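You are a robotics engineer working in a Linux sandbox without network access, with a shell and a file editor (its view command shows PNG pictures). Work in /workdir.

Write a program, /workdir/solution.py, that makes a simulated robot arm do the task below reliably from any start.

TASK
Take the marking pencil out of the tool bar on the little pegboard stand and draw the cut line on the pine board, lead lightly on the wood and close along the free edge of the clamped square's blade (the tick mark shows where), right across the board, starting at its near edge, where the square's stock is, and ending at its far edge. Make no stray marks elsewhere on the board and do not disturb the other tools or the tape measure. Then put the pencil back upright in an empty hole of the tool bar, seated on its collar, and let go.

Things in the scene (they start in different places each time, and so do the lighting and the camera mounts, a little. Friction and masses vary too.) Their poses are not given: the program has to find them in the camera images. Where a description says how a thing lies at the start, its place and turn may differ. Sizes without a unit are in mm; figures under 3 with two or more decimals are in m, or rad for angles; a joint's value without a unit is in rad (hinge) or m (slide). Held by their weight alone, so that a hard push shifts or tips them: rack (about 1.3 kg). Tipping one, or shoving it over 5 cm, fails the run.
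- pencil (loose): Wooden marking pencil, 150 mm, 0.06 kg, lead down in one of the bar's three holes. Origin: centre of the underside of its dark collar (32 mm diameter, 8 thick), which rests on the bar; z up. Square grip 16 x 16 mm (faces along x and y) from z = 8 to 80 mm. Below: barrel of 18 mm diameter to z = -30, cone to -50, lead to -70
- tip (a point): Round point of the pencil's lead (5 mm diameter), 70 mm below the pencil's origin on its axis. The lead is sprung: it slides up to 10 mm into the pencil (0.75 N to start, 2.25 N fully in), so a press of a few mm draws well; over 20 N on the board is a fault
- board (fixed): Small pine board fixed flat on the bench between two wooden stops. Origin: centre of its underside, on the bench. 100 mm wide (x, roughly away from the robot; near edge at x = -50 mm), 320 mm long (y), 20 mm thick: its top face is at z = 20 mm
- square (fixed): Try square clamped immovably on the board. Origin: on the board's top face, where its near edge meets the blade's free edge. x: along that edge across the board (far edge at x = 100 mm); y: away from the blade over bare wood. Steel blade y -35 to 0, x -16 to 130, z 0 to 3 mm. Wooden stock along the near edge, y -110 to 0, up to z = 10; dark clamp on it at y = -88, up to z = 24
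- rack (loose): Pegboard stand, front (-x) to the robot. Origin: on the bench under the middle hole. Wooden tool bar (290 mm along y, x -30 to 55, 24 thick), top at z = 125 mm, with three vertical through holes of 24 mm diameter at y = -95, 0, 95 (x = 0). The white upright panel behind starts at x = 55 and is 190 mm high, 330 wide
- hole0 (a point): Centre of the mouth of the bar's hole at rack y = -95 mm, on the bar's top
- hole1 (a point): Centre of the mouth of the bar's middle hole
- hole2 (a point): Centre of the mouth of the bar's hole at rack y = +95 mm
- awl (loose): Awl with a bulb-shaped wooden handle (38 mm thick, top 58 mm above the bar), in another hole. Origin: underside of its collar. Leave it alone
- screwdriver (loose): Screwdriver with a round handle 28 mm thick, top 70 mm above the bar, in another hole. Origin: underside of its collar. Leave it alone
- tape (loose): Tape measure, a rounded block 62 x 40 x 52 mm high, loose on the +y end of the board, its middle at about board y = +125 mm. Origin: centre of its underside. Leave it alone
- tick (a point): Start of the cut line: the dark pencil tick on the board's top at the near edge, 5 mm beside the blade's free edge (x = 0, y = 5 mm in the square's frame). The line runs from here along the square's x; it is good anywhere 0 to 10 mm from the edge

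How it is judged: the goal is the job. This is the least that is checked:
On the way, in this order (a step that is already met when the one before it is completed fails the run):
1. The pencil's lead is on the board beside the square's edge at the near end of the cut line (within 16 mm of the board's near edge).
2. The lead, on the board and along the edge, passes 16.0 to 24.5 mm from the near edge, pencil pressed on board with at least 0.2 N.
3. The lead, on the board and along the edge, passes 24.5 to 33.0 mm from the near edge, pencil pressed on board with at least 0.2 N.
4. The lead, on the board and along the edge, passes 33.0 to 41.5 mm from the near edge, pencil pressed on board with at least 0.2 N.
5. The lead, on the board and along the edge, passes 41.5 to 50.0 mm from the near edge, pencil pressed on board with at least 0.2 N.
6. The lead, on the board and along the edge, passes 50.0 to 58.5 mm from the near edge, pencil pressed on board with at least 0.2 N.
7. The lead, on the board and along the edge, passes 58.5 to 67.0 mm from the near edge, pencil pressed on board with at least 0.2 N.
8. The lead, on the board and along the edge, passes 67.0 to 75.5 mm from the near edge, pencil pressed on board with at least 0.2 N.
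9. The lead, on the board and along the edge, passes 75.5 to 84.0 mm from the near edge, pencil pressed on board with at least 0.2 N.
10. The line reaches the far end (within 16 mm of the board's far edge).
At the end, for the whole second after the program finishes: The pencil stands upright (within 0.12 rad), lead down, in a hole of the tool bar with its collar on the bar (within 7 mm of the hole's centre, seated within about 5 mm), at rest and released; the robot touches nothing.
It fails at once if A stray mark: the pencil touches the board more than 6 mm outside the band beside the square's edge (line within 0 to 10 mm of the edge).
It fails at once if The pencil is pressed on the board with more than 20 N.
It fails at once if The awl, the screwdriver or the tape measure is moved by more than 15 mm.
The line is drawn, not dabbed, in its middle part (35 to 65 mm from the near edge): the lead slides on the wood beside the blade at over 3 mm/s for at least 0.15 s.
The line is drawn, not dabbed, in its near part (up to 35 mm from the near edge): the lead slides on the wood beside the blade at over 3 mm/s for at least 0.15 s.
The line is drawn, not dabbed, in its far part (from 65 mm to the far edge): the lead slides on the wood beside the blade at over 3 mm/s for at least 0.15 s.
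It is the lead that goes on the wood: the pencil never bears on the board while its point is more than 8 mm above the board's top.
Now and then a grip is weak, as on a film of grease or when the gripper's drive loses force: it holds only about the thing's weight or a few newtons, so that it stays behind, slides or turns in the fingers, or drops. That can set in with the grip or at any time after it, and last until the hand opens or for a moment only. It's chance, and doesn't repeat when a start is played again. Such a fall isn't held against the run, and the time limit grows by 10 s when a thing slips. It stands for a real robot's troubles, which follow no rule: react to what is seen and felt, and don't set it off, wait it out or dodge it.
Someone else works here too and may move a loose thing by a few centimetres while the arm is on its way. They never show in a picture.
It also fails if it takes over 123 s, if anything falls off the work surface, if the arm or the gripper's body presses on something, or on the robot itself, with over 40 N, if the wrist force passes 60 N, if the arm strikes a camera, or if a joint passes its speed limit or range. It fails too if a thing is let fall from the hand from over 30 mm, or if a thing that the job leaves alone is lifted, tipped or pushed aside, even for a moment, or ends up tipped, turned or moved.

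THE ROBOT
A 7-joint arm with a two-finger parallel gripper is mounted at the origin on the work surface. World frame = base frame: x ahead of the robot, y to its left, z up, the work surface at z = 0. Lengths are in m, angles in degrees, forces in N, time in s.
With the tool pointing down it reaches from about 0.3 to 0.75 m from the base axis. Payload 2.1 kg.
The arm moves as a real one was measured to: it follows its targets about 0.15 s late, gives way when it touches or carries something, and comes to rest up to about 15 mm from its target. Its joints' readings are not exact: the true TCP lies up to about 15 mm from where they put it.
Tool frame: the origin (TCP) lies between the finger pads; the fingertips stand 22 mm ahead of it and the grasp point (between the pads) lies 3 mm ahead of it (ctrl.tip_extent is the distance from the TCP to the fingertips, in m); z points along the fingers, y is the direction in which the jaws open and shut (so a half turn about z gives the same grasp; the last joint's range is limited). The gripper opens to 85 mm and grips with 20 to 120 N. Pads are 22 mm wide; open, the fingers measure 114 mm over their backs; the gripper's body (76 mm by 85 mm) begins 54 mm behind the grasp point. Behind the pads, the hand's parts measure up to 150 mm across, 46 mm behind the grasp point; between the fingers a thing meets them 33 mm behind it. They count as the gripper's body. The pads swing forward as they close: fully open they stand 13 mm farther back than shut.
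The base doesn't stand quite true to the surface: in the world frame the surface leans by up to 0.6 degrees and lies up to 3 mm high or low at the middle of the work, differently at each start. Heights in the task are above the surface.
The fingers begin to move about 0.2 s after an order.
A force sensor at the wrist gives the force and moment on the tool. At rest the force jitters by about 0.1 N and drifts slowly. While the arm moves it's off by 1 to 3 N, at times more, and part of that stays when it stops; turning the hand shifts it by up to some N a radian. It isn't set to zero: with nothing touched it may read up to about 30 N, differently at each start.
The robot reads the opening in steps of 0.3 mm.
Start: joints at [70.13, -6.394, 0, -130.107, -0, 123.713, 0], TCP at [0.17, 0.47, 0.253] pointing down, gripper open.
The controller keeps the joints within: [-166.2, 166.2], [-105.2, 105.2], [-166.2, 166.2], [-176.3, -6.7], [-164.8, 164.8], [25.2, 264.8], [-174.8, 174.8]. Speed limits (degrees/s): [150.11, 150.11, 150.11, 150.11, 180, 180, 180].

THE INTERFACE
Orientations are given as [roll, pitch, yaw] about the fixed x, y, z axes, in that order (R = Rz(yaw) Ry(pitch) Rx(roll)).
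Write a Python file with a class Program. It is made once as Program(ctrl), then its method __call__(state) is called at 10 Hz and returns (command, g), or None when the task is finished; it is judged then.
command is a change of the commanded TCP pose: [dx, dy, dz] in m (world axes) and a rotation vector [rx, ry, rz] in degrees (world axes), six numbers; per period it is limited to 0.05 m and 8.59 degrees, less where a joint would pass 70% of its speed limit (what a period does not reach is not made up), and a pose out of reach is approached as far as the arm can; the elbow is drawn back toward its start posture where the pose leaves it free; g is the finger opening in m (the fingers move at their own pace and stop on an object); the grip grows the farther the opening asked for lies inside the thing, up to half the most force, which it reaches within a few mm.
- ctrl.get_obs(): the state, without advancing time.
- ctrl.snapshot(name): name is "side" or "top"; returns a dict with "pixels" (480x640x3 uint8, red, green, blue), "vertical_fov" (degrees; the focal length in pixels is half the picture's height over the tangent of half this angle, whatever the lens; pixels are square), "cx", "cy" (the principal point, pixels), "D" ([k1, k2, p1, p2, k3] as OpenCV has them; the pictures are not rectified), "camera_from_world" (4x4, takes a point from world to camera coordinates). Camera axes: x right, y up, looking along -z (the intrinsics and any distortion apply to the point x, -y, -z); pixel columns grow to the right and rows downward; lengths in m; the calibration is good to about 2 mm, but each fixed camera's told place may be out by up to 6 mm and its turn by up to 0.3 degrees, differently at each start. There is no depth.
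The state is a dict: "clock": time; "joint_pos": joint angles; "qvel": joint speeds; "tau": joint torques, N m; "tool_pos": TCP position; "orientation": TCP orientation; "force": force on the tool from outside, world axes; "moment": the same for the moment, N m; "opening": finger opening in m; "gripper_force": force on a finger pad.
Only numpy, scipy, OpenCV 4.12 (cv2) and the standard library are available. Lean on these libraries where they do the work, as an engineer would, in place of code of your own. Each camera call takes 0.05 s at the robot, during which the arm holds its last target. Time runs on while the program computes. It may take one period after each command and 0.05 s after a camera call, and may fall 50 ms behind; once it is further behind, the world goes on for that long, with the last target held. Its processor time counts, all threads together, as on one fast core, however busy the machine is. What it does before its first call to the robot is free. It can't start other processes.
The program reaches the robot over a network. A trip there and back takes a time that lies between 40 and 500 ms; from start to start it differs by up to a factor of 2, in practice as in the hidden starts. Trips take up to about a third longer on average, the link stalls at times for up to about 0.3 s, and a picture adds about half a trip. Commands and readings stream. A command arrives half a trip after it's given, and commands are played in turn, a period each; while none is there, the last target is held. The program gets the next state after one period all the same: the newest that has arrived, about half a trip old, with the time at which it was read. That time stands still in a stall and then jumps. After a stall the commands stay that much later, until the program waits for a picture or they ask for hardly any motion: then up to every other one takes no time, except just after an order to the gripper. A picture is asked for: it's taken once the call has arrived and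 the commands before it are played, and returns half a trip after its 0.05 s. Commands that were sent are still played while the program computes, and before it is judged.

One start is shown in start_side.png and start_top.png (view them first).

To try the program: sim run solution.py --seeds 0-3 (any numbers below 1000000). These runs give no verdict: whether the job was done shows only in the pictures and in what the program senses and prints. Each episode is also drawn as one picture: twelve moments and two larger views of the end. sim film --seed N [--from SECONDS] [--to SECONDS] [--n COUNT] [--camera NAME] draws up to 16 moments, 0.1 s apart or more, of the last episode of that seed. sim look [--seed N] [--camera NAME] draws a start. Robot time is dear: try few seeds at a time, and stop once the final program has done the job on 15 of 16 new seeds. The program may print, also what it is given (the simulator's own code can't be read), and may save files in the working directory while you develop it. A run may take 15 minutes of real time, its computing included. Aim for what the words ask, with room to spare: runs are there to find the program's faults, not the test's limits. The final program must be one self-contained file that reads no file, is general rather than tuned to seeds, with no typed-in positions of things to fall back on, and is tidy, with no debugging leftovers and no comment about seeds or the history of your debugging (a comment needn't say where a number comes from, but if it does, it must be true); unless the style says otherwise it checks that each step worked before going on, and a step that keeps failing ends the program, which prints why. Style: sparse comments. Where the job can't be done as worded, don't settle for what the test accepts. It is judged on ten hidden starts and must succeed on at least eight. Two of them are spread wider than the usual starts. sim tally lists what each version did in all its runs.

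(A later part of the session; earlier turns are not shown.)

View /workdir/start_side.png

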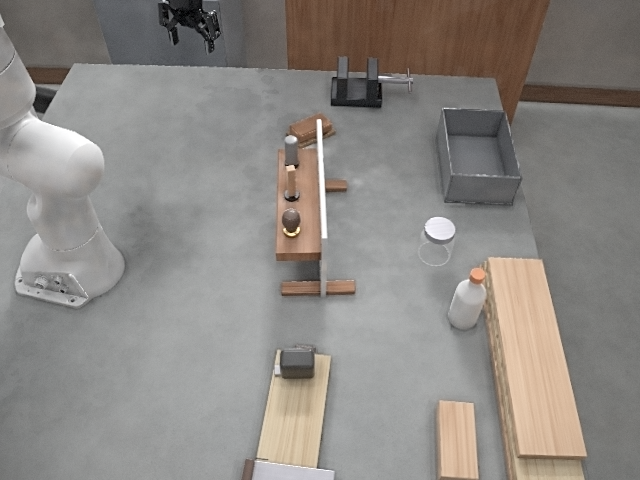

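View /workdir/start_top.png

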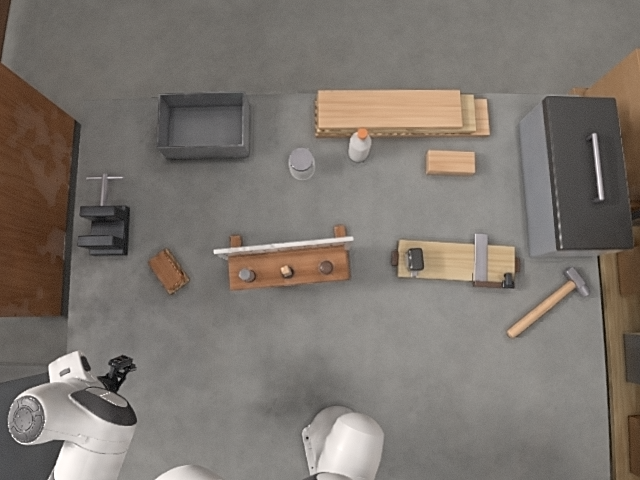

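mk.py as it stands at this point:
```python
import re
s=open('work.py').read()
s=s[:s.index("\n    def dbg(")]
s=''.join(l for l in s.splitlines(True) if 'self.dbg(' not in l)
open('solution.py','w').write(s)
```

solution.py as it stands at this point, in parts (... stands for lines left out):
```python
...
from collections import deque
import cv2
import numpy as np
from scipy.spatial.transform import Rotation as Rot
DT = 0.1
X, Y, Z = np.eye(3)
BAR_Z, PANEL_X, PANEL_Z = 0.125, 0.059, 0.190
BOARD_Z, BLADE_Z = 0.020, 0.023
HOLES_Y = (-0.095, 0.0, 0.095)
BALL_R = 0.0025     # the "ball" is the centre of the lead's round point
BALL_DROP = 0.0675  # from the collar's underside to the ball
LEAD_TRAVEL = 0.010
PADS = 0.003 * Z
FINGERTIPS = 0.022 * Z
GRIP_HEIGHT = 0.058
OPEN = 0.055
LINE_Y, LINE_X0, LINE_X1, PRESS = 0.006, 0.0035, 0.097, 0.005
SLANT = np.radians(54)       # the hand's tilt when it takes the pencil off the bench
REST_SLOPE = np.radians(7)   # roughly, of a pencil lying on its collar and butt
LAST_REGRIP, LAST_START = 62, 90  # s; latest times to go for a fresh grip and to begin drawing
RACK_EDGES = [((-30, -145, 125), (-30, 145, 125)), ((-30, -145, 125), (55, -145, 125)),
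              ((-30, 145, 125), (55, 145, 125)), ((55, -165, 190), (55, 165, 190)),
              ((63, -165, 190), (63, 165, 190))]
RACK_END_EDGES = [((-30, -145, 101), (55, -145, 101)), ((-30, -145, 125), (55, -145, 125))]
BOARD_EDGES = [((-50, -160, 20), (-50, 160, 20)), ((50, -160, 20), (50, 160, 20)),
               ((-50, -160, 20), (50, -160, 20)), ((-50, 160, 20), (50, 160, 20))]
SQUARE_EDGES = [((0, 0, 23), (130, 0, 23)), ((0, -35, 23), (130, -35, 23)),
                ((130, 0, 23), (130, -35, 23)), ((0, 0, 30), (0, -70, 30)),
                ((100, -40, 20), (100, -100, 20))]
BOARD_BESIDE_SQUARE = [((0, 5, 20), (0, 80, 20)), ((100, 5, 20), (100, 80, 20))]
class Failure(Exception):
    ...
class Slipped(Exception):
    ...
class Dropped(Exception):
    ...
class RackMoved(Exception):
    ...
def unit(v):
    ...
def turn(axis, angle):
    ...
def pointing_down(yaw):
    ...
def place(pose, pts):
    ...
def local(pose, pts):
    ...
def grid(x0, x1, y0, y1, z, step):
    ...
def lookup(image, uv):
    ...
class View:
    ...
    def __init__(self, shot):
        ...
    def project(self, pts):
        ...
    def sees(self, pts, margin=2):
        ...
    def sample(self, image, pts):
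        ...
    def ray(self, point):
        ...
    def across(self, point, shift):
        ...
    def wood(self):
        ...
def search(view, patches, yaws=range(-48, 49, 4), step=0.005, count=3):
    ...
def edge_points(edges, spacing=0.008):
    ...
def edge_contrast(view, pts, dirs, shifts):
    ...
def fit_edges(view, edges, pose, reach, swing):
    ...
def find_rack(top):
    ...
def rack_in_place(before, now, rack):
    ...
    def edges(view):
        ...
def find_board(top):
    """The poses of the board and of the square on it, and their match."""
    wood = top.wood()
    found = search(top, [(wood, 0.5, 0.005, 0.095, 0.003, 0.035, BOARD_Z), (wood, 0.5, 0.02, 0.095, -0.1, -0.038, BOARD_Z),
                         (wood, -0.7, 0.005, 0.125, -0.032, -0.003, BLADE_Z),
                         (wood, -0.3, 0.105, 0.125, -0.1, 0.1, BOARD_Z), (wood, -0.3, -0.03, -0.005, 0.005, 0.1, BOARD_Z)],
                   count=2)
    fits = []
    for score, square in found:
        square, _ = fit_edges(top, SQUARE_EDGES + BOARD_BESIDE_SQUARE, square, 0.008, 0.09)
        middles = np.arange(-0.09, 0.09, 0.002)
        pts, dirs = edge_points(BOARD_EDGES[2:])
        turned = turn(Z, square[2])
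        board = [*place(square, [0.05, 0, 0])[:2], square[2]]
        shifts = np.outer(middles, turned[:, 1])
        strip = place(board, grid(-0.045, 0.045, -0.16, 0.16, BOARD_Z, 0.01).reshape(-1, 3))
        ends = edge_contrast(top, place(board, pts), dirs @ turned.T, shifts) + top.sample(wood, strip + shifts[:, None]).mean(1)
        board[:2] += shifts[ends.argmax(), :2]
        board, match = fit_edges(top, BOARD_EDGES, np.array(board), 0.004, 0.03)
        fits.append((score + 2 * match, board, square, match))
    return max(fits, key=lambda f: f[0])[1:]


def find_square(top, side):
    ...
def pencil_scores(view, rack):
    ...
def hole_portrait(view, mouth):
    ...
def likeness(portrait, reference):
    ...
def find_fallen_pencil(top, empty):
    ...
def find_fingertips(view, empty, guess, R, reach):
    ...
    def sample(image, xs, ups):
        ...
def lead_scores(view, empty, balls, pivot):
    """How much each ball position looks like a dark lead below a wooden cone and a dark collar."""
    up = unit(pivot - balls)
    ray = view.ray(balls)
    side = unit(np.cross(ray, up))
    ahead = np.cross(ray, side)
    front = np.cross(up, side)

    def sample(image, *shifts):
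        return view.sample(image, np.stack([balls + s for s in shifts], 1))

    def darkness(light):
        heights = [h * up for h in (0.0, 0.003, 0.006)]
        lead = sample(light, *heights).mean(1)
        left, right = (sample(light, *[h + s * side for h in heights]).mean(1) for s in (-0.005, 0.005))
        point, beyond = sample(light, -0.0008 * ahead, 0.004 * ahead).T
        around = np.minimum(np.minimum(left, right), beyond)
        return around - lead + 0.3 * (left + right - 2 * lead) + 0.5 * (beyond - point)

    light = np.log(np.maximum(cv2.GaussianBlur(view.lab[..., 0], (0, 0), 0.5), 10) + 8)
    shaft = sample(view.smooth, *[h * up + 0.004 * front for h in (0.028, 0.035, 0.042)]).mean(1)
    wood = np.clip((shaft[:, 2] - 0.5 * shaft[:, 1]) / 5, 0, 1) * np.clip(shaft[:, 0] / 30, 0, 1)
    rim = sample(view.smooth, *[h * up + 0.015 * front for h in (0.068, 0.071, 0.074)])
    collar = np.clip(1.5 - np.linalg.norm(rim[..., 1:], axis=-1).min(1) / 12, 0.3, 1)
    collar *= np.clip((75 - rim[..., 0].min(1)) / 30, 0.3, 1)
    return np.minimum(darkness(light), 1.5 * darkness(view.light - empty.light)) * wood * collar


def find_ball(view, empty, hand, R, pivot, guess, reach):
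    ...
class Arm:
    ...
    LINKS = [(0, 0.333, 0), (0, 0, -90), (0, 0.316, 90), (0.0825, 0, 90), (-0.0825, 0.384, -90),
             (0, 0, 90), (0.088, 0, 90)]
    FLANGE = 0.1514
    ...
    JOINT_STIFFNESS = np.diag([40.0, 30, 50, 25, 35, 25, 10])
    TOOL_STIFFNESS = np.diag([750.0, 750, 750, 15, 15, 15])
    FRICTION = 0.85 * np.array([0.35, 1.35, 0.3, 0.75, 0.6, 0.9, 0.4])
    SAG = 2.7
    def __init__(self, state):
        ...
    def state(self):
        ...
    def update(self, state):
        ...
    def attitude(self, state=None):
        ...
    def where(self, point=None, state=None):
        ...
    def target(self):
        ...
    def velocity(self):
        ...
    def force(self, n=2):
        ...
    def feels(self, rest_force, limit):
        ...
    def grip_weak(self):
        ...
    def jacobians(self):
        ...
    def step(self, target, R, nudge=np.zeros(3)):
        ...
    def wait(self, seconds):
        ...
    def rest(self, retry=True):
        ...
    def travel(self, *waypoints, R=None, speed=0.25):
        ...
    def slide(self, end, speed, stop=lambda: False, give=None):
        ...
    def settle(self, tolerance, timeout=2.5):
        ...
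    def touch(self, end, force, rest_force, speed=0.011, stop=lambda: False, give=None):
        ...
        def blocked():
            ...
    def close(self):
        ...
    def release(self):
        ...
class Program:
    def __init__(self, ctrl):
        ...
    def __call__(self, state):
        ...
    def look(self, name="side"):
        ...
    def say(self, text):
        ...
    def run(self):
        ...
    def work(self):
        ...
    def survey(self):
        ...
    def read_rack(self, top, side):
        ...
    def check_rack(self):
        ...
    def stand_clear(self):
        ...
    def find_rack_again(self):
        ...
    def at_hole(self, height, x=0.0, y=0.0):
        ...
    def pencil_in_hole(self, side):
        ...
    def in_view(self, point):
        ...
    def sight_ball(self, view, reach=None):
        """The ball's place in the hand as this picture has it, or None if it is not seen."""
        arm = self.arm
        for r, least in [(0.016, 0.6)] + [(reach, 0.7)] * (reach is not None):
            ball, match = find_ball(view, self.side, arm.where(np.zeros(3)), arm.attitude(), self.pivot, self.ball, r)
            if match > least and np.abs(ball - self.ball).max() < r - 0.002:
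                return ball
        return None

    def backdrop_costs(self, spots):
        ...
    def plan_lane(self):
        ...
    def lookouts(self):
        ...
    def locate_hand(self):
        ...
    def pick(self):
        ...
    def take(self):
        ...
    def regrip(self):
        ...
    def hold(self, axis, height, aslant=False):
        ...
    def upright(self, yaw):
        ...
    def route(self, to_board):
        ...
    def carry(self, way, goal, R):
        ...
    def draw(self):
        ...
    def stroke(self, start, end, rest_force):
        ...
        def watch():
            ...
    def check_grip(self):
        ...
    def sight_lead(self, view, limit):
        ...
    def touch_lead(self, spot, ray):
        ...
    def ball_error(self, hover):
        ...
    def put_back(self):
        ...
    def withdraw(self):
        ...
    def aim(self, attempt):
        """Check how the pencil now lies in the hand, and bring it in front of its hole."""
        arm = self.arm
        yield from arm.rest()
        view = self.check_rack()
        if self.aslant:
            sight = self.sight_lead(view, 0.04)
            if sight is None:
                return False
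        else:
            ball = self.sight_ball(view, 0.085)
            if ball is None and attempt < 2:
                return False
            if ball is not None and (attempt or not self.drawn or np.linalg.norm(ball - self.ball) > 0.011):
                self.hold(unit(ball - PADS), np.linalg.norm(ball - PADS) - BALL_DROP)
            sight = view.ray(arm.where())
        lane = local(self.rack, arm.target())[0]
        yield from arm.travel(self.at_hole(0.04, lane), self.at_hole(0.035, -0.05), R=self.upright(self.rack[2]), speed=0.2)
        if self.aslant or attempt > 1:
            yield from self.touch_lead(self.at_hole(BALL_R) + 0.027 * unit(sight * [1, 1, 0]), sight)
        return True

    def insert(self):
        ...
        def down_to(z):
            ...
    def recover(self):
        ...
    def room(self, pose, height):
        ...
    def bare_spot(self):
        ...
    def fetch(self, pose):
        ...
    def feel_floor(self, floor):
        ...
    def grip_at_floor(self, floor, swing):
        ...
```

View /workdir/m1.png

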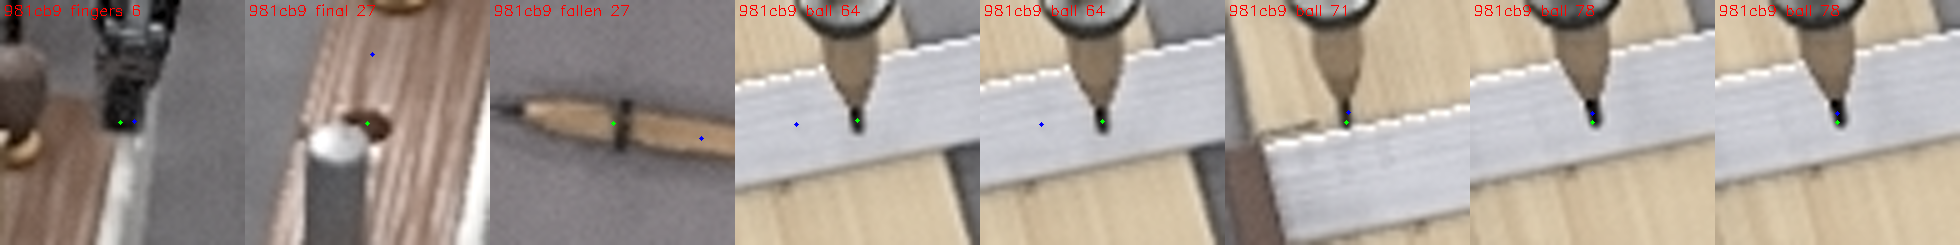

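```bash
cd /workdir && cat devtail.py show.py; cat t6.py; ls data | wc -l
```

```text

import pickle, hashlib
np.set_printoptions(precision=1, suppress=True, linewidth=200)
_Base = Program
class Program(_Base):
    def __init__(s, c):
        super().__init__(c); s.L=[]; s.S=[]; s.M=[]; s.tag=''
    def look(s, name='side'):
        sh=s.ctrl.snapshot(name); s.arm.update(s.ctrl.get_obs()); s.S.append((name,s.arm.state,sh)); v=View(sh); v.idx=len(s.S)-1; return v
    def dbg(s, tag, *a, view=None, at=None):
        s.tag=tag
        f=lambda x: (str(x*1e3) if np.abs(x).max()<.9 else str(x)) if isinstance(x,np.ndarray) else (f'{x:.3f}' if isinstance(x,(float,np.floating)) else str(x))
        print(f"   {s.arm.state['clock']:5.1f} {tag}", *map(f,a))
        if view is not None: s.M.append((tag,view.idx,at,s.arm.state,s.arm.offset.copy()))
    def __call__(s, st):
        try: r=super().__call__(st)
        except Exception:
            import traceback; print(traceback.format_exc()); r=None
        a=s.arm
        s.L.append(dict(st,target=a.target(),where=a.where(),tag=s.tag,trim=a.trim.copy(),grip=a.grip,holding=a.holding,cmd=None if r is None else r[0]))
        if r is None or (st['clock']>121 or np.linalg.norm(st['force']-a.free_force)>18) and len(s.L)%3==0:
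            h=hashlib.md5(np.asarray(s.S[0][2]['camera_from_world']).tobytes()).hexdigest()[:6]
            pickle.dump(dict(L=s.L,S=s.S,M=s.M,square=getattr(s,'square',None),rack=getattr(s,'rack',None)),open(f'data/r_{h}.pkl','wb'))
            if r is None: print('ID',h)
        return r
from solution import *
import pickle,sys
np.set_printoptions(precision=1,suppress=True,linewidth=200)
rows=[]
for h in sys.argv[1:]:
    d=pickle.load(open(f'data/r_{h}.pkl','rb')); T=[]
    for tag,i,at,st,off in d['M'][:8]:
        v=View(d['S'][i][2]); c=np.round(v.project(at[1])).astype(int); w=48; S=5
        im=cv2.resize(cv2.getRectSubPix(d['S'][i][2]['pixels'],(w+1,w+1),tuple(map(float,c))),None,fx=S,fy=S,interpolation=cv2.INTER_CUBIC)[...,::-1].copy()
        for p,col in zip(at,((255,0,0),(0,255,0))):
            q=(v.project(p)-c+w/2+.5)*S-.5; cv2.circle(im,tuple(np.round(q).astype(int)),2,col,-1)
        cv2.putText(im,f'{h} {tag} {st["clock"]:.0f}',(3,15),0,.5,(0,0,255),1); T.append(im)
    while len(T)<8: T.append(np.zeros((245,245,3),np.uint8))
    rows.append(np.hstack(T))
cv2.imwrite('m1.png',np.vstack(rows))
from solution import *
import pickle,glob
for f in sorted(glob.glob('data/r_*')):
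    d=pickle.load(open(f,'rb'))
    if d['rack'] is None: continue
    e=View(d['S'][1][2]); r=d['rack']; h=pencil_scores(e,r).argmax(); m=place(r,[0,HOLES_Y[h],BAR_Z]); ref=hole_portrait(e,m); out=[]
    for n,st,sh in d['S'][2:]:
        if n!='side': continue
        p=local(r,st['tool_pos'])
        if p[0]<-.055 and p[1]>-.35: out.append(('E' if .01<st['opening']<.03 else 'in')+f"{likeness(hole_portrait(View(sh),m),ref):.2f}")
    print(f[7:13],h,*out)
33
```

```bash
cd /workdir && cat > t7.py <<'E'
from solution import *
import pickle,sys
d=pickle.load(open('data/r_981cb9.pkl','rb')); e=View(d['S'][1][2]); T=[]
for tag,i,at,st,off in d['M']:
    if tag!='ball': continue
    v=View(d['S'][i][2]); R=Rot.from_euler('xyz',st['orientation'],degrees=True).as_matrix()
    b=at[1]; piv=st['tool_pos']+off+R@FINGERTIPS; up=unit(piv-b); ray=v.ray(b); side=unit(np.cross(ray,up)); front=np.cross(up,side)
    sh=v.sample(v.smooth,np.array([b+h*up+.004*front for h in (.028,.035,.042)])).mean(0)
    rp=np.array([b+h*up+.015*front for h in (.062,.065,.068,.071,.074,.077,.08)]); rim=v.sample(v.smooth,rp)
    print(round(st['clock']),lead_scores(v,e,b[None],piv),sh.round(),rim.round().tolist())
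    c=np.round(v.project(b+.04*up)).astype(int); w=100;S=3
    im=cv2.resize(cv2.getRectSubPix(d['S'][i][2]['pixels'],(w+1,w+1),tuple(map(float,c))),None,fx=S,fy=S,interpolation=cv2.INTER_CUBIC)[...,::-1].copy()
    for p in [b,*rp[2:5]]:
        q=(v.project(p)-c+w/2+.5)*S-.5; cv2.circle(im,tuple(np.round(q).astype(int)),1,(0,255,0),-1)
    T.append(im)
cv2.imwrite('m1.png',np.hstack(T[:6]))
E
python3 t7.py
```

View /workdir/m1.png

```text
64 [1.829796] [40.  2.  9.] [[38.0, 4.0, 13.0], [38.0, 4.0, 13.0], [33.0, 3.0, 11.0], [19.0, 3.0, 9.0], [8.0, 2.0, 5.0], [5.0, 1.0, 2.0], [11.0, 1.0, 1.0]]
64 [1.9482298] [40.  2.  9.] [[38.0, 4.0, 13.0], [38.0, 4.0, 13.0], [34.0, 3.0, 12.0], [23.0, 3.0, 10.0], [11.0, 2.0, 6.0], [4.0, 1.0, 2.0], [10.0, 1.0, 1.0]]
71 [0.59412336] [51.  3. 14.] [[88.0, -0.0, 5.0], [87.0, 0.0, 6.0], [77.0, 1.0, 8.0], [67.0, 1.0, 11.0], [63.0, 1.0, 13.0], [63.0, 2.0, 14.0], [63.0, 2.0, 14.0]]
78 [0.5046083] [47.  3. 11.] [[68.0, 1.0, 6.0], [72.0, 1.0, 8.0], [74.0, 1.0, 10.0], [74.0, 2.0, 12.0], [74.0, 2.0, 14.0], [75.0, 2.0, 14.0], [76.0, 2.0, 14.0]]
78 [0.5046083] [47.  3. 11.] [[68.0, 1.0, 6.0], [72.0, 1.0, 8.0], [74.0, 1.0, 10.0], [74.0, 2.0, 12.0], [74.0, 2.0, 14.0], [75.0, 2.0, 14.0], [76.0, 2.0, 14.0]]
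85 [0.3954156] [43.  3. 11.] [[65.0, 1.0, 7.0], [68.0, 1.0, 9.0], [71.0, 1.0, 11.0], [74.0, 2.0, 13.0], [77.0, 2.0, 14.0], [78.0, 2.0, 15.0], [79.0, 2.0, 14.0]]
85 [0.3954156] [43.  3. 11.] [[65.0, 1.0, 7.0], [68.0, 1.0, 9.0], [71.0, 1.0, 11.0], [74.0, 2.0, 13.0], [77.0, 2.0, 14.0], [78.0, 2.0, 15.0], [79.0, 2.0, 14.0]]
91 [0.47193074] [42.  3. 11.] [[63.0, 1.0, 7.0], [67.0, 1.0, 8.0], [70.0, 1.0, 10.0], [74.0, 1.0, 12.0], [76.0, 2.0, 13.0], [78.0, 1.0, 14.0], [78.0, 1.0, 13.0]]
91 [0.47193074] [42.  3. 11.] [[63.0, 1.0, 7.0], [67.0, 1.0, 8.0], [70.0, 1.0, 10.0], [74.0, 1.0, 12.0], [76.0, 2.0, 13.0], [78.0, 1.0, 14.0], [78.0, 1.0, 13.0]]
99 [1.0388505] [52.  5. 12.] [[82.0, -1.0, -0.0], [75.0, -1.0, 0.0], [59.0, -1.0, 0.0], [42.0, -0.0, 1.0], [34.0, -0.0, 1.0], [34.0, -0.0, 1.0], [35.0, 0.0, 1.0]]
```

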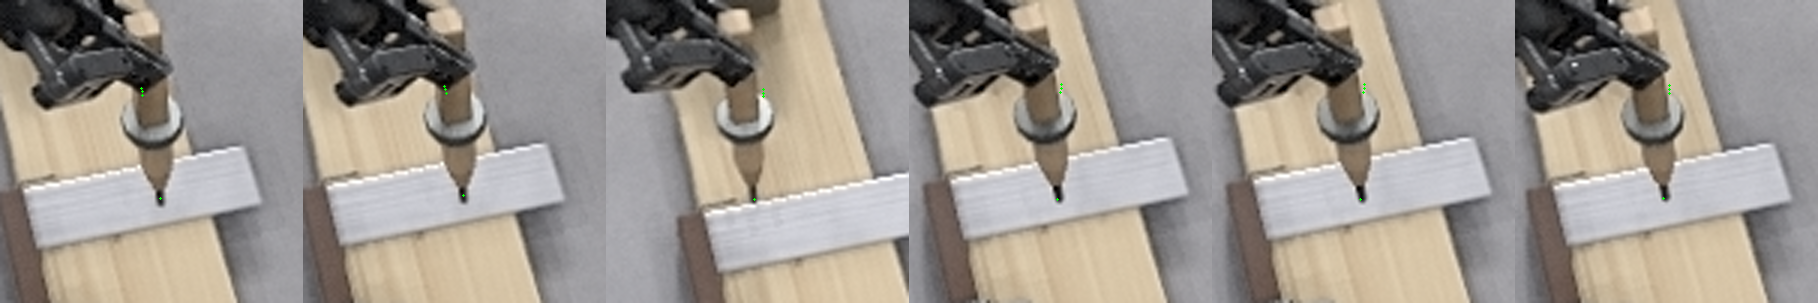

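```bash
cd /workdir && cat t4.py t5.py; cat > t8.py <<'E'
import solution as S, types, pickle, glob, numpy as np
src=open('solution.py').read().replace("front = np.cross(up, side)","front = np.cross(side, up)")
N=types.ModuleType('N'); exec(src,N.__dict__)
np.set_printoptions(precision=1,suppress=True,linewidth=200)
for f in sorted(glob.glob('data/r_*')):
    d=pickle.load(open(f,'rb')); e=S.View(d['S'][1][2]); out=[]; last=None
    for m in d.get('M',[]):
        if m[0]!='ball' or len(m)<5 or m[1]==last: continue
        tag,i,at,st,off=m; last=i
        v=S.View(d['S'][i][2]); R=S.Rot.from_euler('xyz',st['orientation'],degrees=True).as_matrix()
        hand=st['tool_pos']+off; g=R.T@(at[0]-hand); piv=S.FINGERTIPS if abs(g[0])>.06 else S.PADS
        a,sa=S.find_ball(v,e,hand,R,piv,g,.016); b,sb=N.find_ball(v,e,hand,R,piv,g,.016); c,sc=N.find_ball(v,e,hand,R,piv,g,.085)
        # best wrong hit
        tr=g+S.grid(-.085,.085,-.085,.085,0,.001).reshape(-1,3)[:,[0,2,1]]; tr=tr[(abs(np.linalg.norm(tr-piv,axis=1)-.13)<.055)&(np.linalg.norm(tr-c,axis=1)>.012)]
        w=[M.lead_scores(v,e,hand+tr@R.T,hand+R@piv).max() for M in (S,N)]
        out.append(f"{sa:.2f}>{sb:.2f}(d{1e3*np.linalg.norm(a-b):.1f},w{1e3*np.linalg.norm(c-b):.0f};{w[0]:.2f}>{w[1]:.2f})")
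    print(f[7:13],*out)
E
python3 t8.py
```

```text
from solution import *
import pickle,glob,time
np.set_printoptions(precision=1,suppress=True,linewidth=200)
for f in sorted(glob.glob('data/r_*')):
    d=pickle.load(open(f,'rb')); e=View(d['S'][1][2]); out=[]; top=View(d['S'][0][2]); t0=time.time()
    r,m=find_rack(top); b,q,m2=find_square(top,e); t0=time.time()-t0
    print(f[7:13],f'{m:.2f} {m2:.2f} {t0:.1f}s',(q-d['square'])*1e3, None if d['rack'] is None else (r-d['rack'])*1e3,end=' ')
    for tag,i,at,st,off in d['M']:
        v=View(d['S'][i][2]); R=Rot.from_euler('xyz',st['orientation'],degrees=True).as_matrix(); hand=st['tool_pos']+off
        if tag=='fingers':
            sh,m=find_fingertips(v,e,at[0],R,.026); out.append(f'F{(at[0]+sh-at[1])*1e3} {m:.2f}')
        if tag!='ball': continue
        old=R.T@(at[1]-hand); b,m=find_ball(v,e,hand,R,PADS,np.array([0,0,.13]),.075)
        t=np.array([0,0,.13])+grid(-.075,.075,-.05,.05,0,.001).reshape(-1,3)[:,[0,2,1]]; t=t[np.linalg.norm(t-b,axis=1)>.012]
        out.append(f'{np.linalg.norm(b-old)*1e3:.1f}/{m:.2f}/{lead_scores(v,e,hand+t@R.T,hand+R@PADS).max():.2f}')
    print(*out)
from solution import *
import pickle,glob
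sh=pickle.load(open('data/s_e7d12c.pkl','rb'))['top']; T=[]
for f in sorted(glob.glob('looks/top*')):
    im=cv2.imread(f); v=View(dict(sh,pixels=im[...,::-1])); r,m=find_rack(v); b,q,m2=find_board(v); ps=pencil_scores(v,r)
    for E,p in((RACK_EDGES,r),(BOARD_EDGES,b),(SQUARE_EDGES,q)):
        for e in np.array(E)/1000: a,c=np.round(v.project(place(p,e))).astype(int); cv2.line(im,tuple(a),tuple(c),(0,255,0),1)
    cv2.circle(im,tuple(np.round(v.project(place(r,[0,HOLES_Y[ps.argmax()],.2]))).astype(int)),9,(0,0,255),1)
    im=im[150:310,120:550].copy(); cv2.putText(im,f'{f[10:13]} {m:.2f} {m2:.2f} {np.sort(ps).round()}',(3,155),0,.45,(0,255,255),1); T.append(im)
cv2.imwrite('m1.png',np.vstack([np.hstack(T[i:i+5]) for i in range(0,len(T),5)]))
0020be 1.99>2.00(d0.0,w0;0.30>0.35) 1.72>1.72(d0.0,w0;0.36>0.63) 0.86>0.86(d0.0,w0;0.29>0.39) 0.70>1.20(d2.8,w0;0.37>0.42) 1.79>2.18(d2.7,w0;0.50>0.51) 1.84>1.84(d0.0,w0;0.21>0.19) 1.17>1.17(d0.0,w0;0.11>0.15) 1.99>2.01(d0.4,w0;0.63>0.60) 1.79>1.79(d0.0,w0;0.46>0.50)
161bef 1.74>1.74(d0.0,w0;0.45>0.50) 1.87>1.87(d0.0,w0;0.40>0.60) 1.66>1.66(d0.0,w0;0.28>0.41) 0.90>1.70(d1.1,w0;0.26>0.65)
6968a2 1.42>1.42(d0.0,w0;0.47>0.53) 1.30>1.30(d0.0,w0;0.33>0.41) 1.30>1.30(d0.0,w0;0.31>0.31) 1.24>1.34(d1.4,w0;0.27>0.25)
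6aa53e 2.34>2.34(d0.0,w0;0.23>0.52) 2.23>2.23(d0.0,w0;0.33>0.45) 2.28>2.28(d0.0,w0;0.20>0.30) 1.54>1.54(d0.0,w0;0.19>0.22)
70217b 1.88>1.88(d0.0,w0;0.43>0.43) 1.13>1.13(d0.0,w0;0.17>0.31) 1.10>1.10(d0.0,w0;0.17>0.23) 1.70>1.70(d0.0,w0;0.30>0.52)
7a1bea 1.02>1.02(d0.0,w0;0.30>0.53) 1.12>1.12(d0.0,w0;0.36>0.45) 1.08>1.08(d0.0,w0;0.31>0.53) 1.14>1.37(d0.0,w0;0.30>0.36)
7e3482 1.70>1.70(d0.0,w0;0.92>0.92) 1.48>2.66(d1.4,w0;0.80>0.80) 1.36>2.15(d0.0,w0;0.83>0.83) 2.13>2.13(d0.0,w0;0.78>0.93) 2.06>2.06(d0.0,w0;0.54>0.67) 1.81>1.81(d0.0,w0;0.39>0.75) 2.21>2.31(d1.0,w0;0.29>0.41)
82168f 2.99>2.99(d0.0,w0;0.61>0.61) 2.43>2.43(d0.0,w0;0.22>0.50) 2.36>2.36(d0.0,w0;0.22>0.34) 1.02>1.86(d1.4,w0;0.51>0.55)
926176 1.10>1.51(d0.0,w0;0.48>0.38) 1.25>1.25(d0.0,w0;0.37>0.37) 1.15>1.25(d0.8,w0;0.42>0.38) 1.55>1.72(d0.2,w0;0.26>0.25)
981cb9 1.83>1.83(d0.0,w3;0.51>0.51) 0.59>1.90(d1.3,w0;0.11>0.36) 0.50>2.81(d2.1,w0;0.08>0.49) 0.40>2.43(d3.0,w0;0.11>0.49) 0.47>2.46(d1.3,w0;0.11>0.68) 1.04>1.04(d0.0,w0;0.91>0.91)
9ccc84
a51396
af9ac0 1.64>1.65(d0.2,w0;1.00>0.84) 1.99>1.99(d0.0,w0;0.23>0.47) 1.93>1.93(d0.0,w0;0.28>0.59) 1.70>2.13(d0.6,w0;0.36>0.35)
b13ab1 2.41>2.41(d0.0,w0;0.29>0.56) 1.22>1.22(d0.0,w0;0.24>0.49) 1.54>1.54(d0.0,w0;0.27>0.36) 2.07>2.07(d0.0,w0;0.44>0.43)
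c36371 1.77>1.77(d0.0,w0;0.74>0.74) 1.76>1.76(d0.0,w0;0.39>0.49) 1.75>1.75(d0.0,w0;0.43>0.49) 1.12>1.25(d2.0,w0;0.37>0.51)
c7d235 2.58>2.58(d0.0,w0;0.37>0.59) 1.99>1.99(d0.0,w0;0.35>0.58) 1.99>1.99(d0.0,w0;0.35>0.47) 1.44>1.54(d0.4,w0;0.50>0.50)
c7e123 2.00>2.00(d0.0,w0;0.70>0.39) 1.65>1.65(d0.0,w0;0.25>0.27) 1.81>1.81(d0.0,w0;0.32>0.35) 1.77>1.85(d1.3,w0;0.27>0.29)
da59ee
daa4d2 2.21>2.21(d0.0,w0;0.24>0.45) 1.87>1.87(d0.0,w0;0.30>0.43) 1.94>1.94(d0.0,w0;0.16>0.51) 1.72>2.56(d2.6,w0;0.54>0.42)
e18929 2.44>2.44(d0.0,w0;0.32>0.61) 2.40>2.40(d0.0,w0;0.30>0.52) 2.03>2.03(d0.0,w0;0.32>0.51) 1.89>1.89(d0.0,w0;0.26>0.48)
e35a08 2.10>2.10(d0.0,w0;0.33>0.25) 1.91>1.93(d0.3,w0;0.22>0.16) 2.03>2.03(d0.0,w0;0.20>0.19) 0.95>2.41(d2.7,w0;0.27>0.25)
e3f328 2.53>2.53(d0.0,w0;0.63>0.99) 1.68>1.68(d0.0,w0;0.20>0.47) 1.71>1.71(d0.0,w0;0.40>0.64) 2.35>2.89(d0.0,w0;0.32>0.30) 2.30>2.76(d0.2,w0;0.38>0.36)
e7d12c 1.41>1.41(d0.0,w0;0.24>0.31) 1.49>1.49(d0.0,w0;0.27>0.44) 1.59>1.59(d0.0,w0;0.19>0.35) 1.05>1.54(d2.6,w0;0.31>0.32)
ee06de 2.62>2.62(d0.0,w0;0.34>0.55) 1.74>1.74(d0.0,w0;0.33>0.59) 1.73>1.73(d0.0,w0;0.23>0.36) 1.55>1.86(d1.6,w0;0.26>0.26)
```

```bash
cd /workdir && python3 - <<'E'
s=open('work.py').read()
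def rep(a,b):
    global s
    assert s.count(a)==1,a
    s=s.replace(a,b)
rep("front = np.cross(up, side)","front = np.cross(side, up)")
rep("[(0.016, 0.6)] + [(reach, 0.7)]","[(0.016, 0.7)] + [(reach, 0.8)]")
rep('''    found = search(top, [(wood, 0.5, 0.005, 0.095, 0.003, 0.035, BOARD_Z), (wood, 0.5, 0.02, 0.095, -0.1, -0.038, BOARD_Z),
                         (wood, -0.7, 0.005, 0.125, -0.032, -0.003, BLADE_Z),
                         (wood, -0.3, 0.105, 0.125, -0.1, 0.1, BOARD_Z), (wood, -0.3, -0.03, -0.005, 0.005, 0.1, BOARD_Z)],
                   count=2)''','''    found = search(top, [(wood, 0.5, 0.005, 0.095, 0.003, 0.035, BOARD_Z),
                         (wood, 0.5, 0.02, 0.095, -0.1, -0.038, BOARD_Z),
                         (wood, -0.7, 0.005, 0.125, -0.032, -0.003, BLADE_Z),
                         (wood, -0.3, 0.105, 0.125, -0.1, 0.1, BOARD_Z),
                         (wood, -0.3, -0.03, -0.005, 0.005, 0.1, BOARD_Z)], count=2)''')
rep('''        ends = edge_contrast(top, place(board, pts), dirs @ turned.T, shifts) + top.sample(wood, strip + shifts[:, None]).mean(1)
        board[:2] += shifts[ends.argmax(), :2]''','''        ends = edge_contrast(top, place(board, pts), dirs @ turned.T, shifts)
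        covered = top.sample(wood, strip + shifts[:, None]).mean(1)
        board[:2] += shifts[np.argmax(ends + covered), :2]''')
rep('''self.at_hole(0.035, -0.05), R=self.upright(self.rack[2]), speed=0.2)''','''self.at_hole(0.035, -0.05),
                              R=self.upright(self.rack[2]), speed=0.2)''')
open('work.py','w').write(s)
E
python3 mk.py; awk 'length>120{print FILENAME": "FNR": "length}' solution.py; grep -n "dbg\|seed" solution.py; python3 -m pyflakes solution.py 2>&1 | head; python3 - <<'E'
import ast,re
s=open('/workdir/solution.py').read(); t=ast.parse(s)
names=set()
for n in ast.walk(t):
    if isinstance(n,(ast.FunctionDef,ast.ClassDef)): names.add(n.name)
    if isinstance(n,ast.Name) and isinstance(n.ctx,ast.Store): names.add(n.id)
    if isinstance(n,ast.Attribute) and isinstance(n.ctx,ast.Store): names.add(n.attr)
print([n for n in names if len(re.findall(r'\b'+n+r'\b',s))<2])
E
grep -n "#" solution.py
```

```text
['Program', '__call__']
17:BALL_R = 0.0025     # the "ball" is the centre of the lead's round point
18:BALL_DROP = 0.0675  # from the collar's underside to the ball
25:SLANT = np.radians(54)       # the hand's tilt when it takes the pencil off the bench
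26:REST_SLOPE = np.radians(7)   # roughly, of a pencil lying on its collar and butt
27:LAST_REGRIP, LAST_START = 62, 90  # s; latest times to go for a fresh grip and to begin drawing
83:# ---------------------------------------------------------------- vision
355:# ---------------------------------------------------------------- arm
360:    # Modified Denavit-Hartenberg rows (a, d, alpha), and the flange's distance behind the TCP.
364:    # A stiffness, friction and sag model that reproduces the arm's measured resting errors.
374:        self.offset = np.zeros(3)  # true minus reported position, where the hand now works
377:        self.push = np.zeros(7)    # side of its friction band on which each joint is driven
547:# ---------------------------------------------------------------- job
610:    # -- finding things
695:    # -- taking the pencil
809:    # -- drawing
816:        # Lean away from the blade, far enough for the camera to see the lead past the hand.
914:    # -- putting the pencil back
987:    # -- after a drop
1072:        speed = np.interp(np.linalg.norm(xy), (0.3, 0.5), (0.007, 0.014))  # the arm is stiffer near its base
```

```bash
cd /workdir && sim run solution.py --seeds 200-203
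```

```text
seed 200: ran (71.23 s, 1.27 s of it while the program computed)
  peaks (forces smoothed over 0.04 s; joint_speed as a share of its limit): {'wrist_N': 8.18, 'joint_speed': 0.28}
  printed:
    [ 16.0 s] the grip is weak: gripping again
    [ 19.7 s] the grip is weak: gripping again
    [ 50.4 s] line from 3 to 98 mm across the board, 4.1 to 6.8 mm from the blade, pressing 0.7 to 1.8 N
    [ 53.0 s] after the line the lead is seen 1.0 mm from its reckoned place
    [ 69.8 s] done: the line is drawn and the pencil is back in the bar
seed 201: ran (69.74 s, 1.25 s of it while the program computed)
  peaks (forces smoothed over 0.04 s; joint_speed as a share of its limit): {'wrist_N': 9.17, 'joint_speed': 0.29}
  printed:
    [ 46.7 s] line from 3 to 98 mm across the board, 3.9 to 6.8 mm from the blade, pressing 1.1 to 2.1 N
    [ 49.5 s] after the line the lead is seen 0.5 mm from its reckoned place
    [ 68.3 s] done: the line is drawn and the pencil is back in the bar
seed 202: ran (68.88 s, 1.29 s of it while the program computed)
  peaks (forces smoothed over 0.04 s; joint_speed as a share of its limit): {'wrist_N': 11.69, 'joint_speed': 0.3}
  printed:
    [ 46.8 s] line from 5 to 99 mm across the board, 5.0 to 7.9 mm from the blade, pressing 1.2 to 2.0 N
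    [ 49.6 s] after the line the lead is seen 0.6 mm from its reckoned place
    [ 67.4 s] done: the line is drawn and the pencil is back in the bar
seed 203: ran (62.85 s, 1.25 s of it while the program computed)
  peaks (forces smoothed over 0.04 s; joint_speed as a share of its limit): {'wrist_N': 9.04, 'joint_speed': 0.27}
  printed:
    [ 43.2 s] line from 3 to 98 mm across the board, 4.1 to 7.0 mm from the blade, pressing 1.4 to 2.2 N
    [ 45.7 s] after the line the lead is seen 0.8 mm from its reckoned place
    [ 61.4 s] done: the line is drawn and the pencil is back in the bar
seed 200 drawn, picture: /workdir/pics/film_44_200.png
seed 201 drawn, picture: /workdir/pics/film_44_201.png
seed 202 drawn, picture: /workdir/pics/film_44_202.png
seed 203 drawn, picture: /workdir/pics/film_44_203.png
4 run
```

View /workdir/pics/film_44_200.png

View /workdir/pics/film_44_202.png

```bash
cd /workdir && sim tally | tail -3
```

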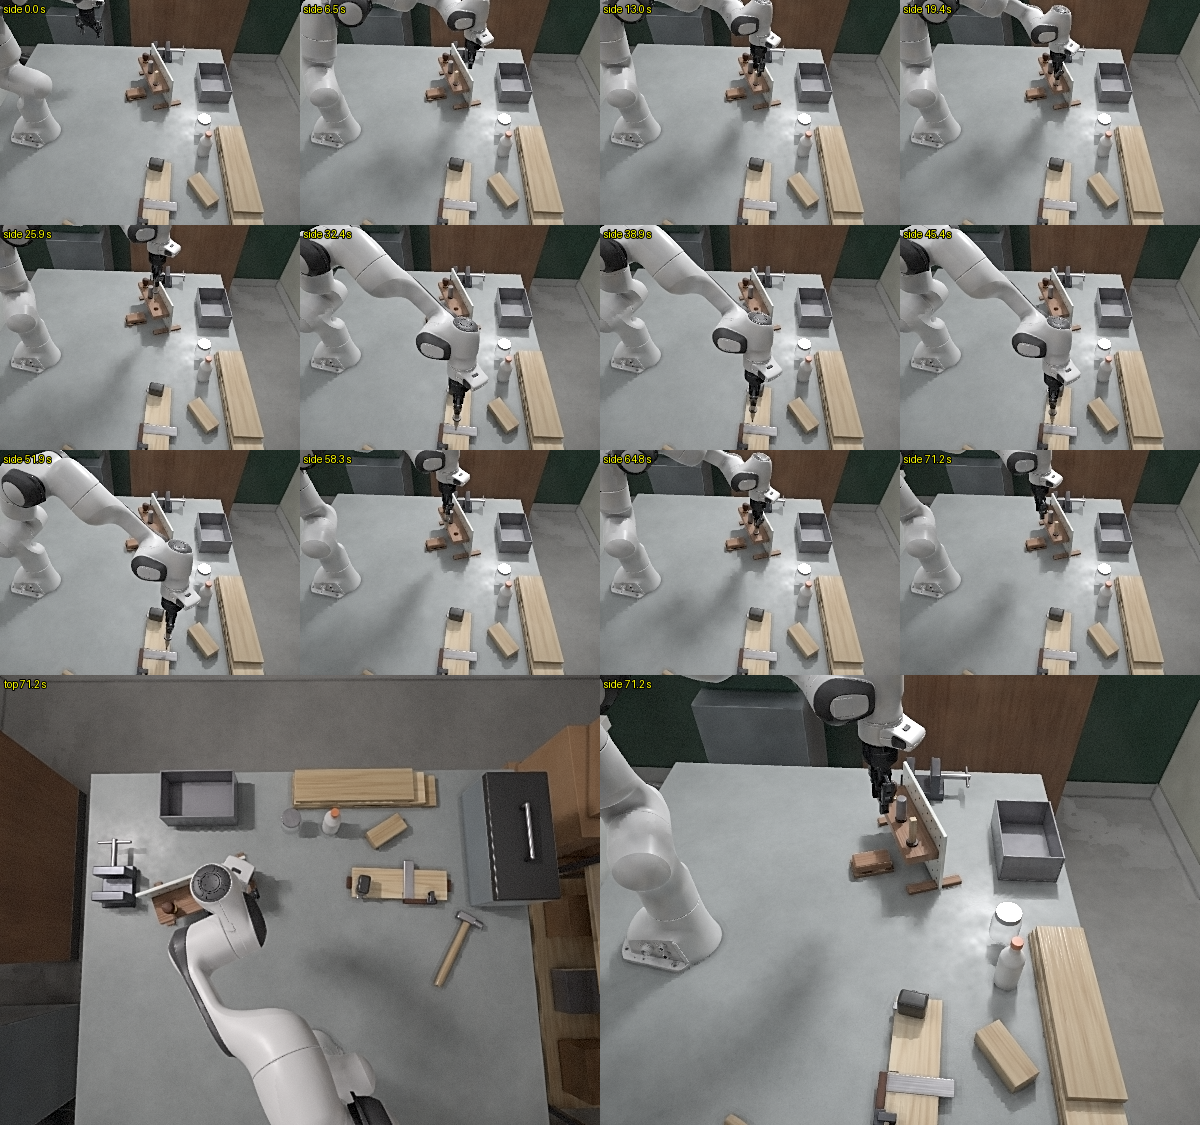

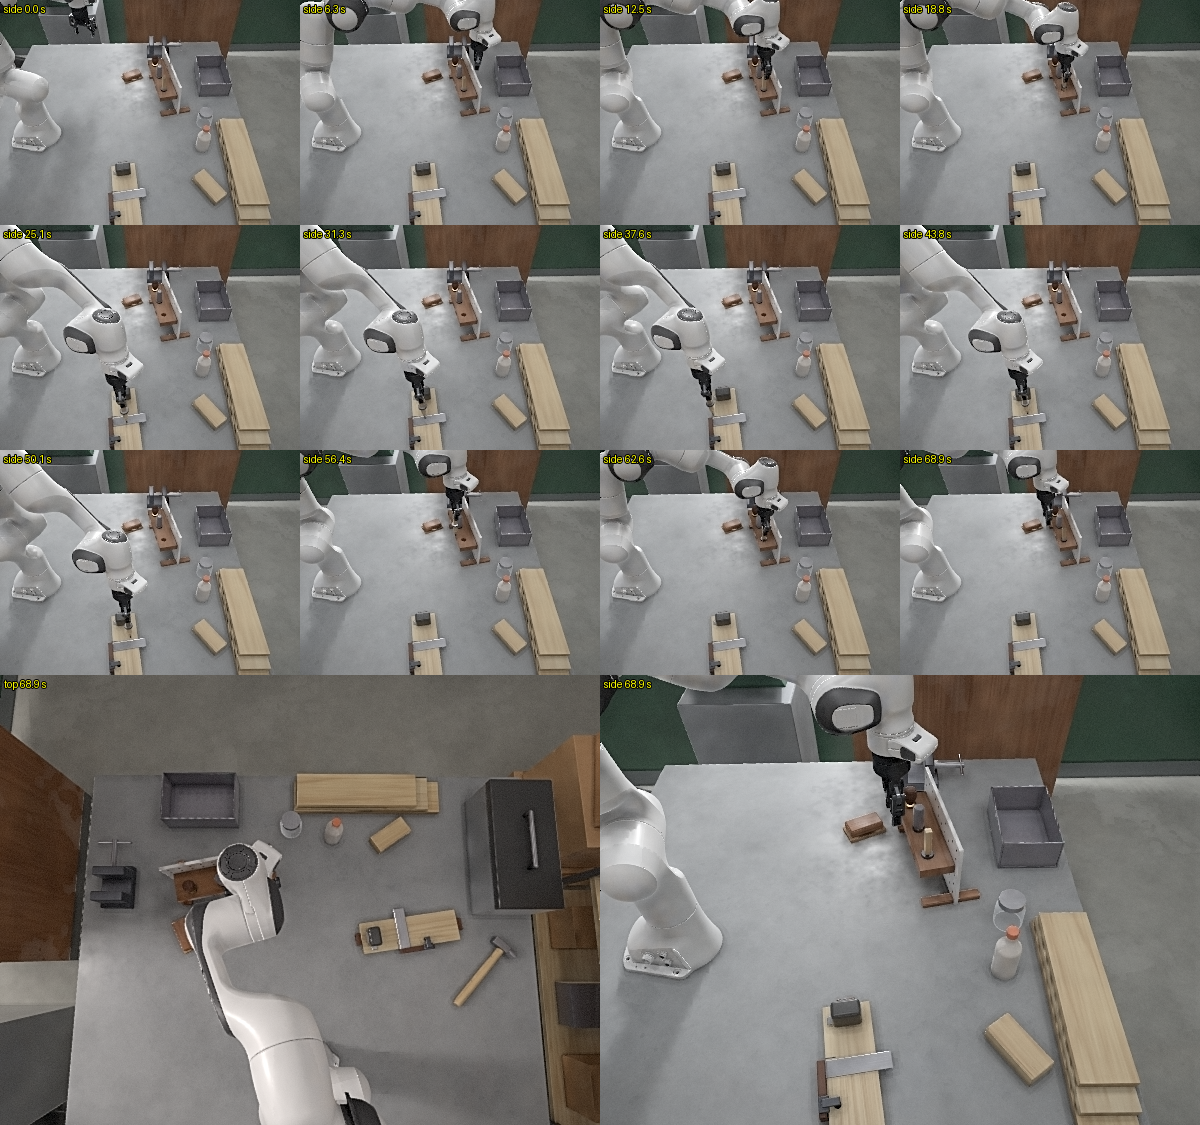

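```text
version 19, dev.py: 1 runs, on seeds 21; peak wrist force 18 N, highest fall 107 mm, largest shift of a thing to be left alone 1 mm
version 20, dev.py: 1 runs, on seeds 7; peak wrist force 8 N, highest fall 0 mm, largest shift of a thing to be left alone 0 mm
version 21, solution.py as it stands: 4 runs, on seeds 200-203; peak wrist force 12 N, highest fall 0 mm, largest shift of a thing to be left alone 1 mm
```

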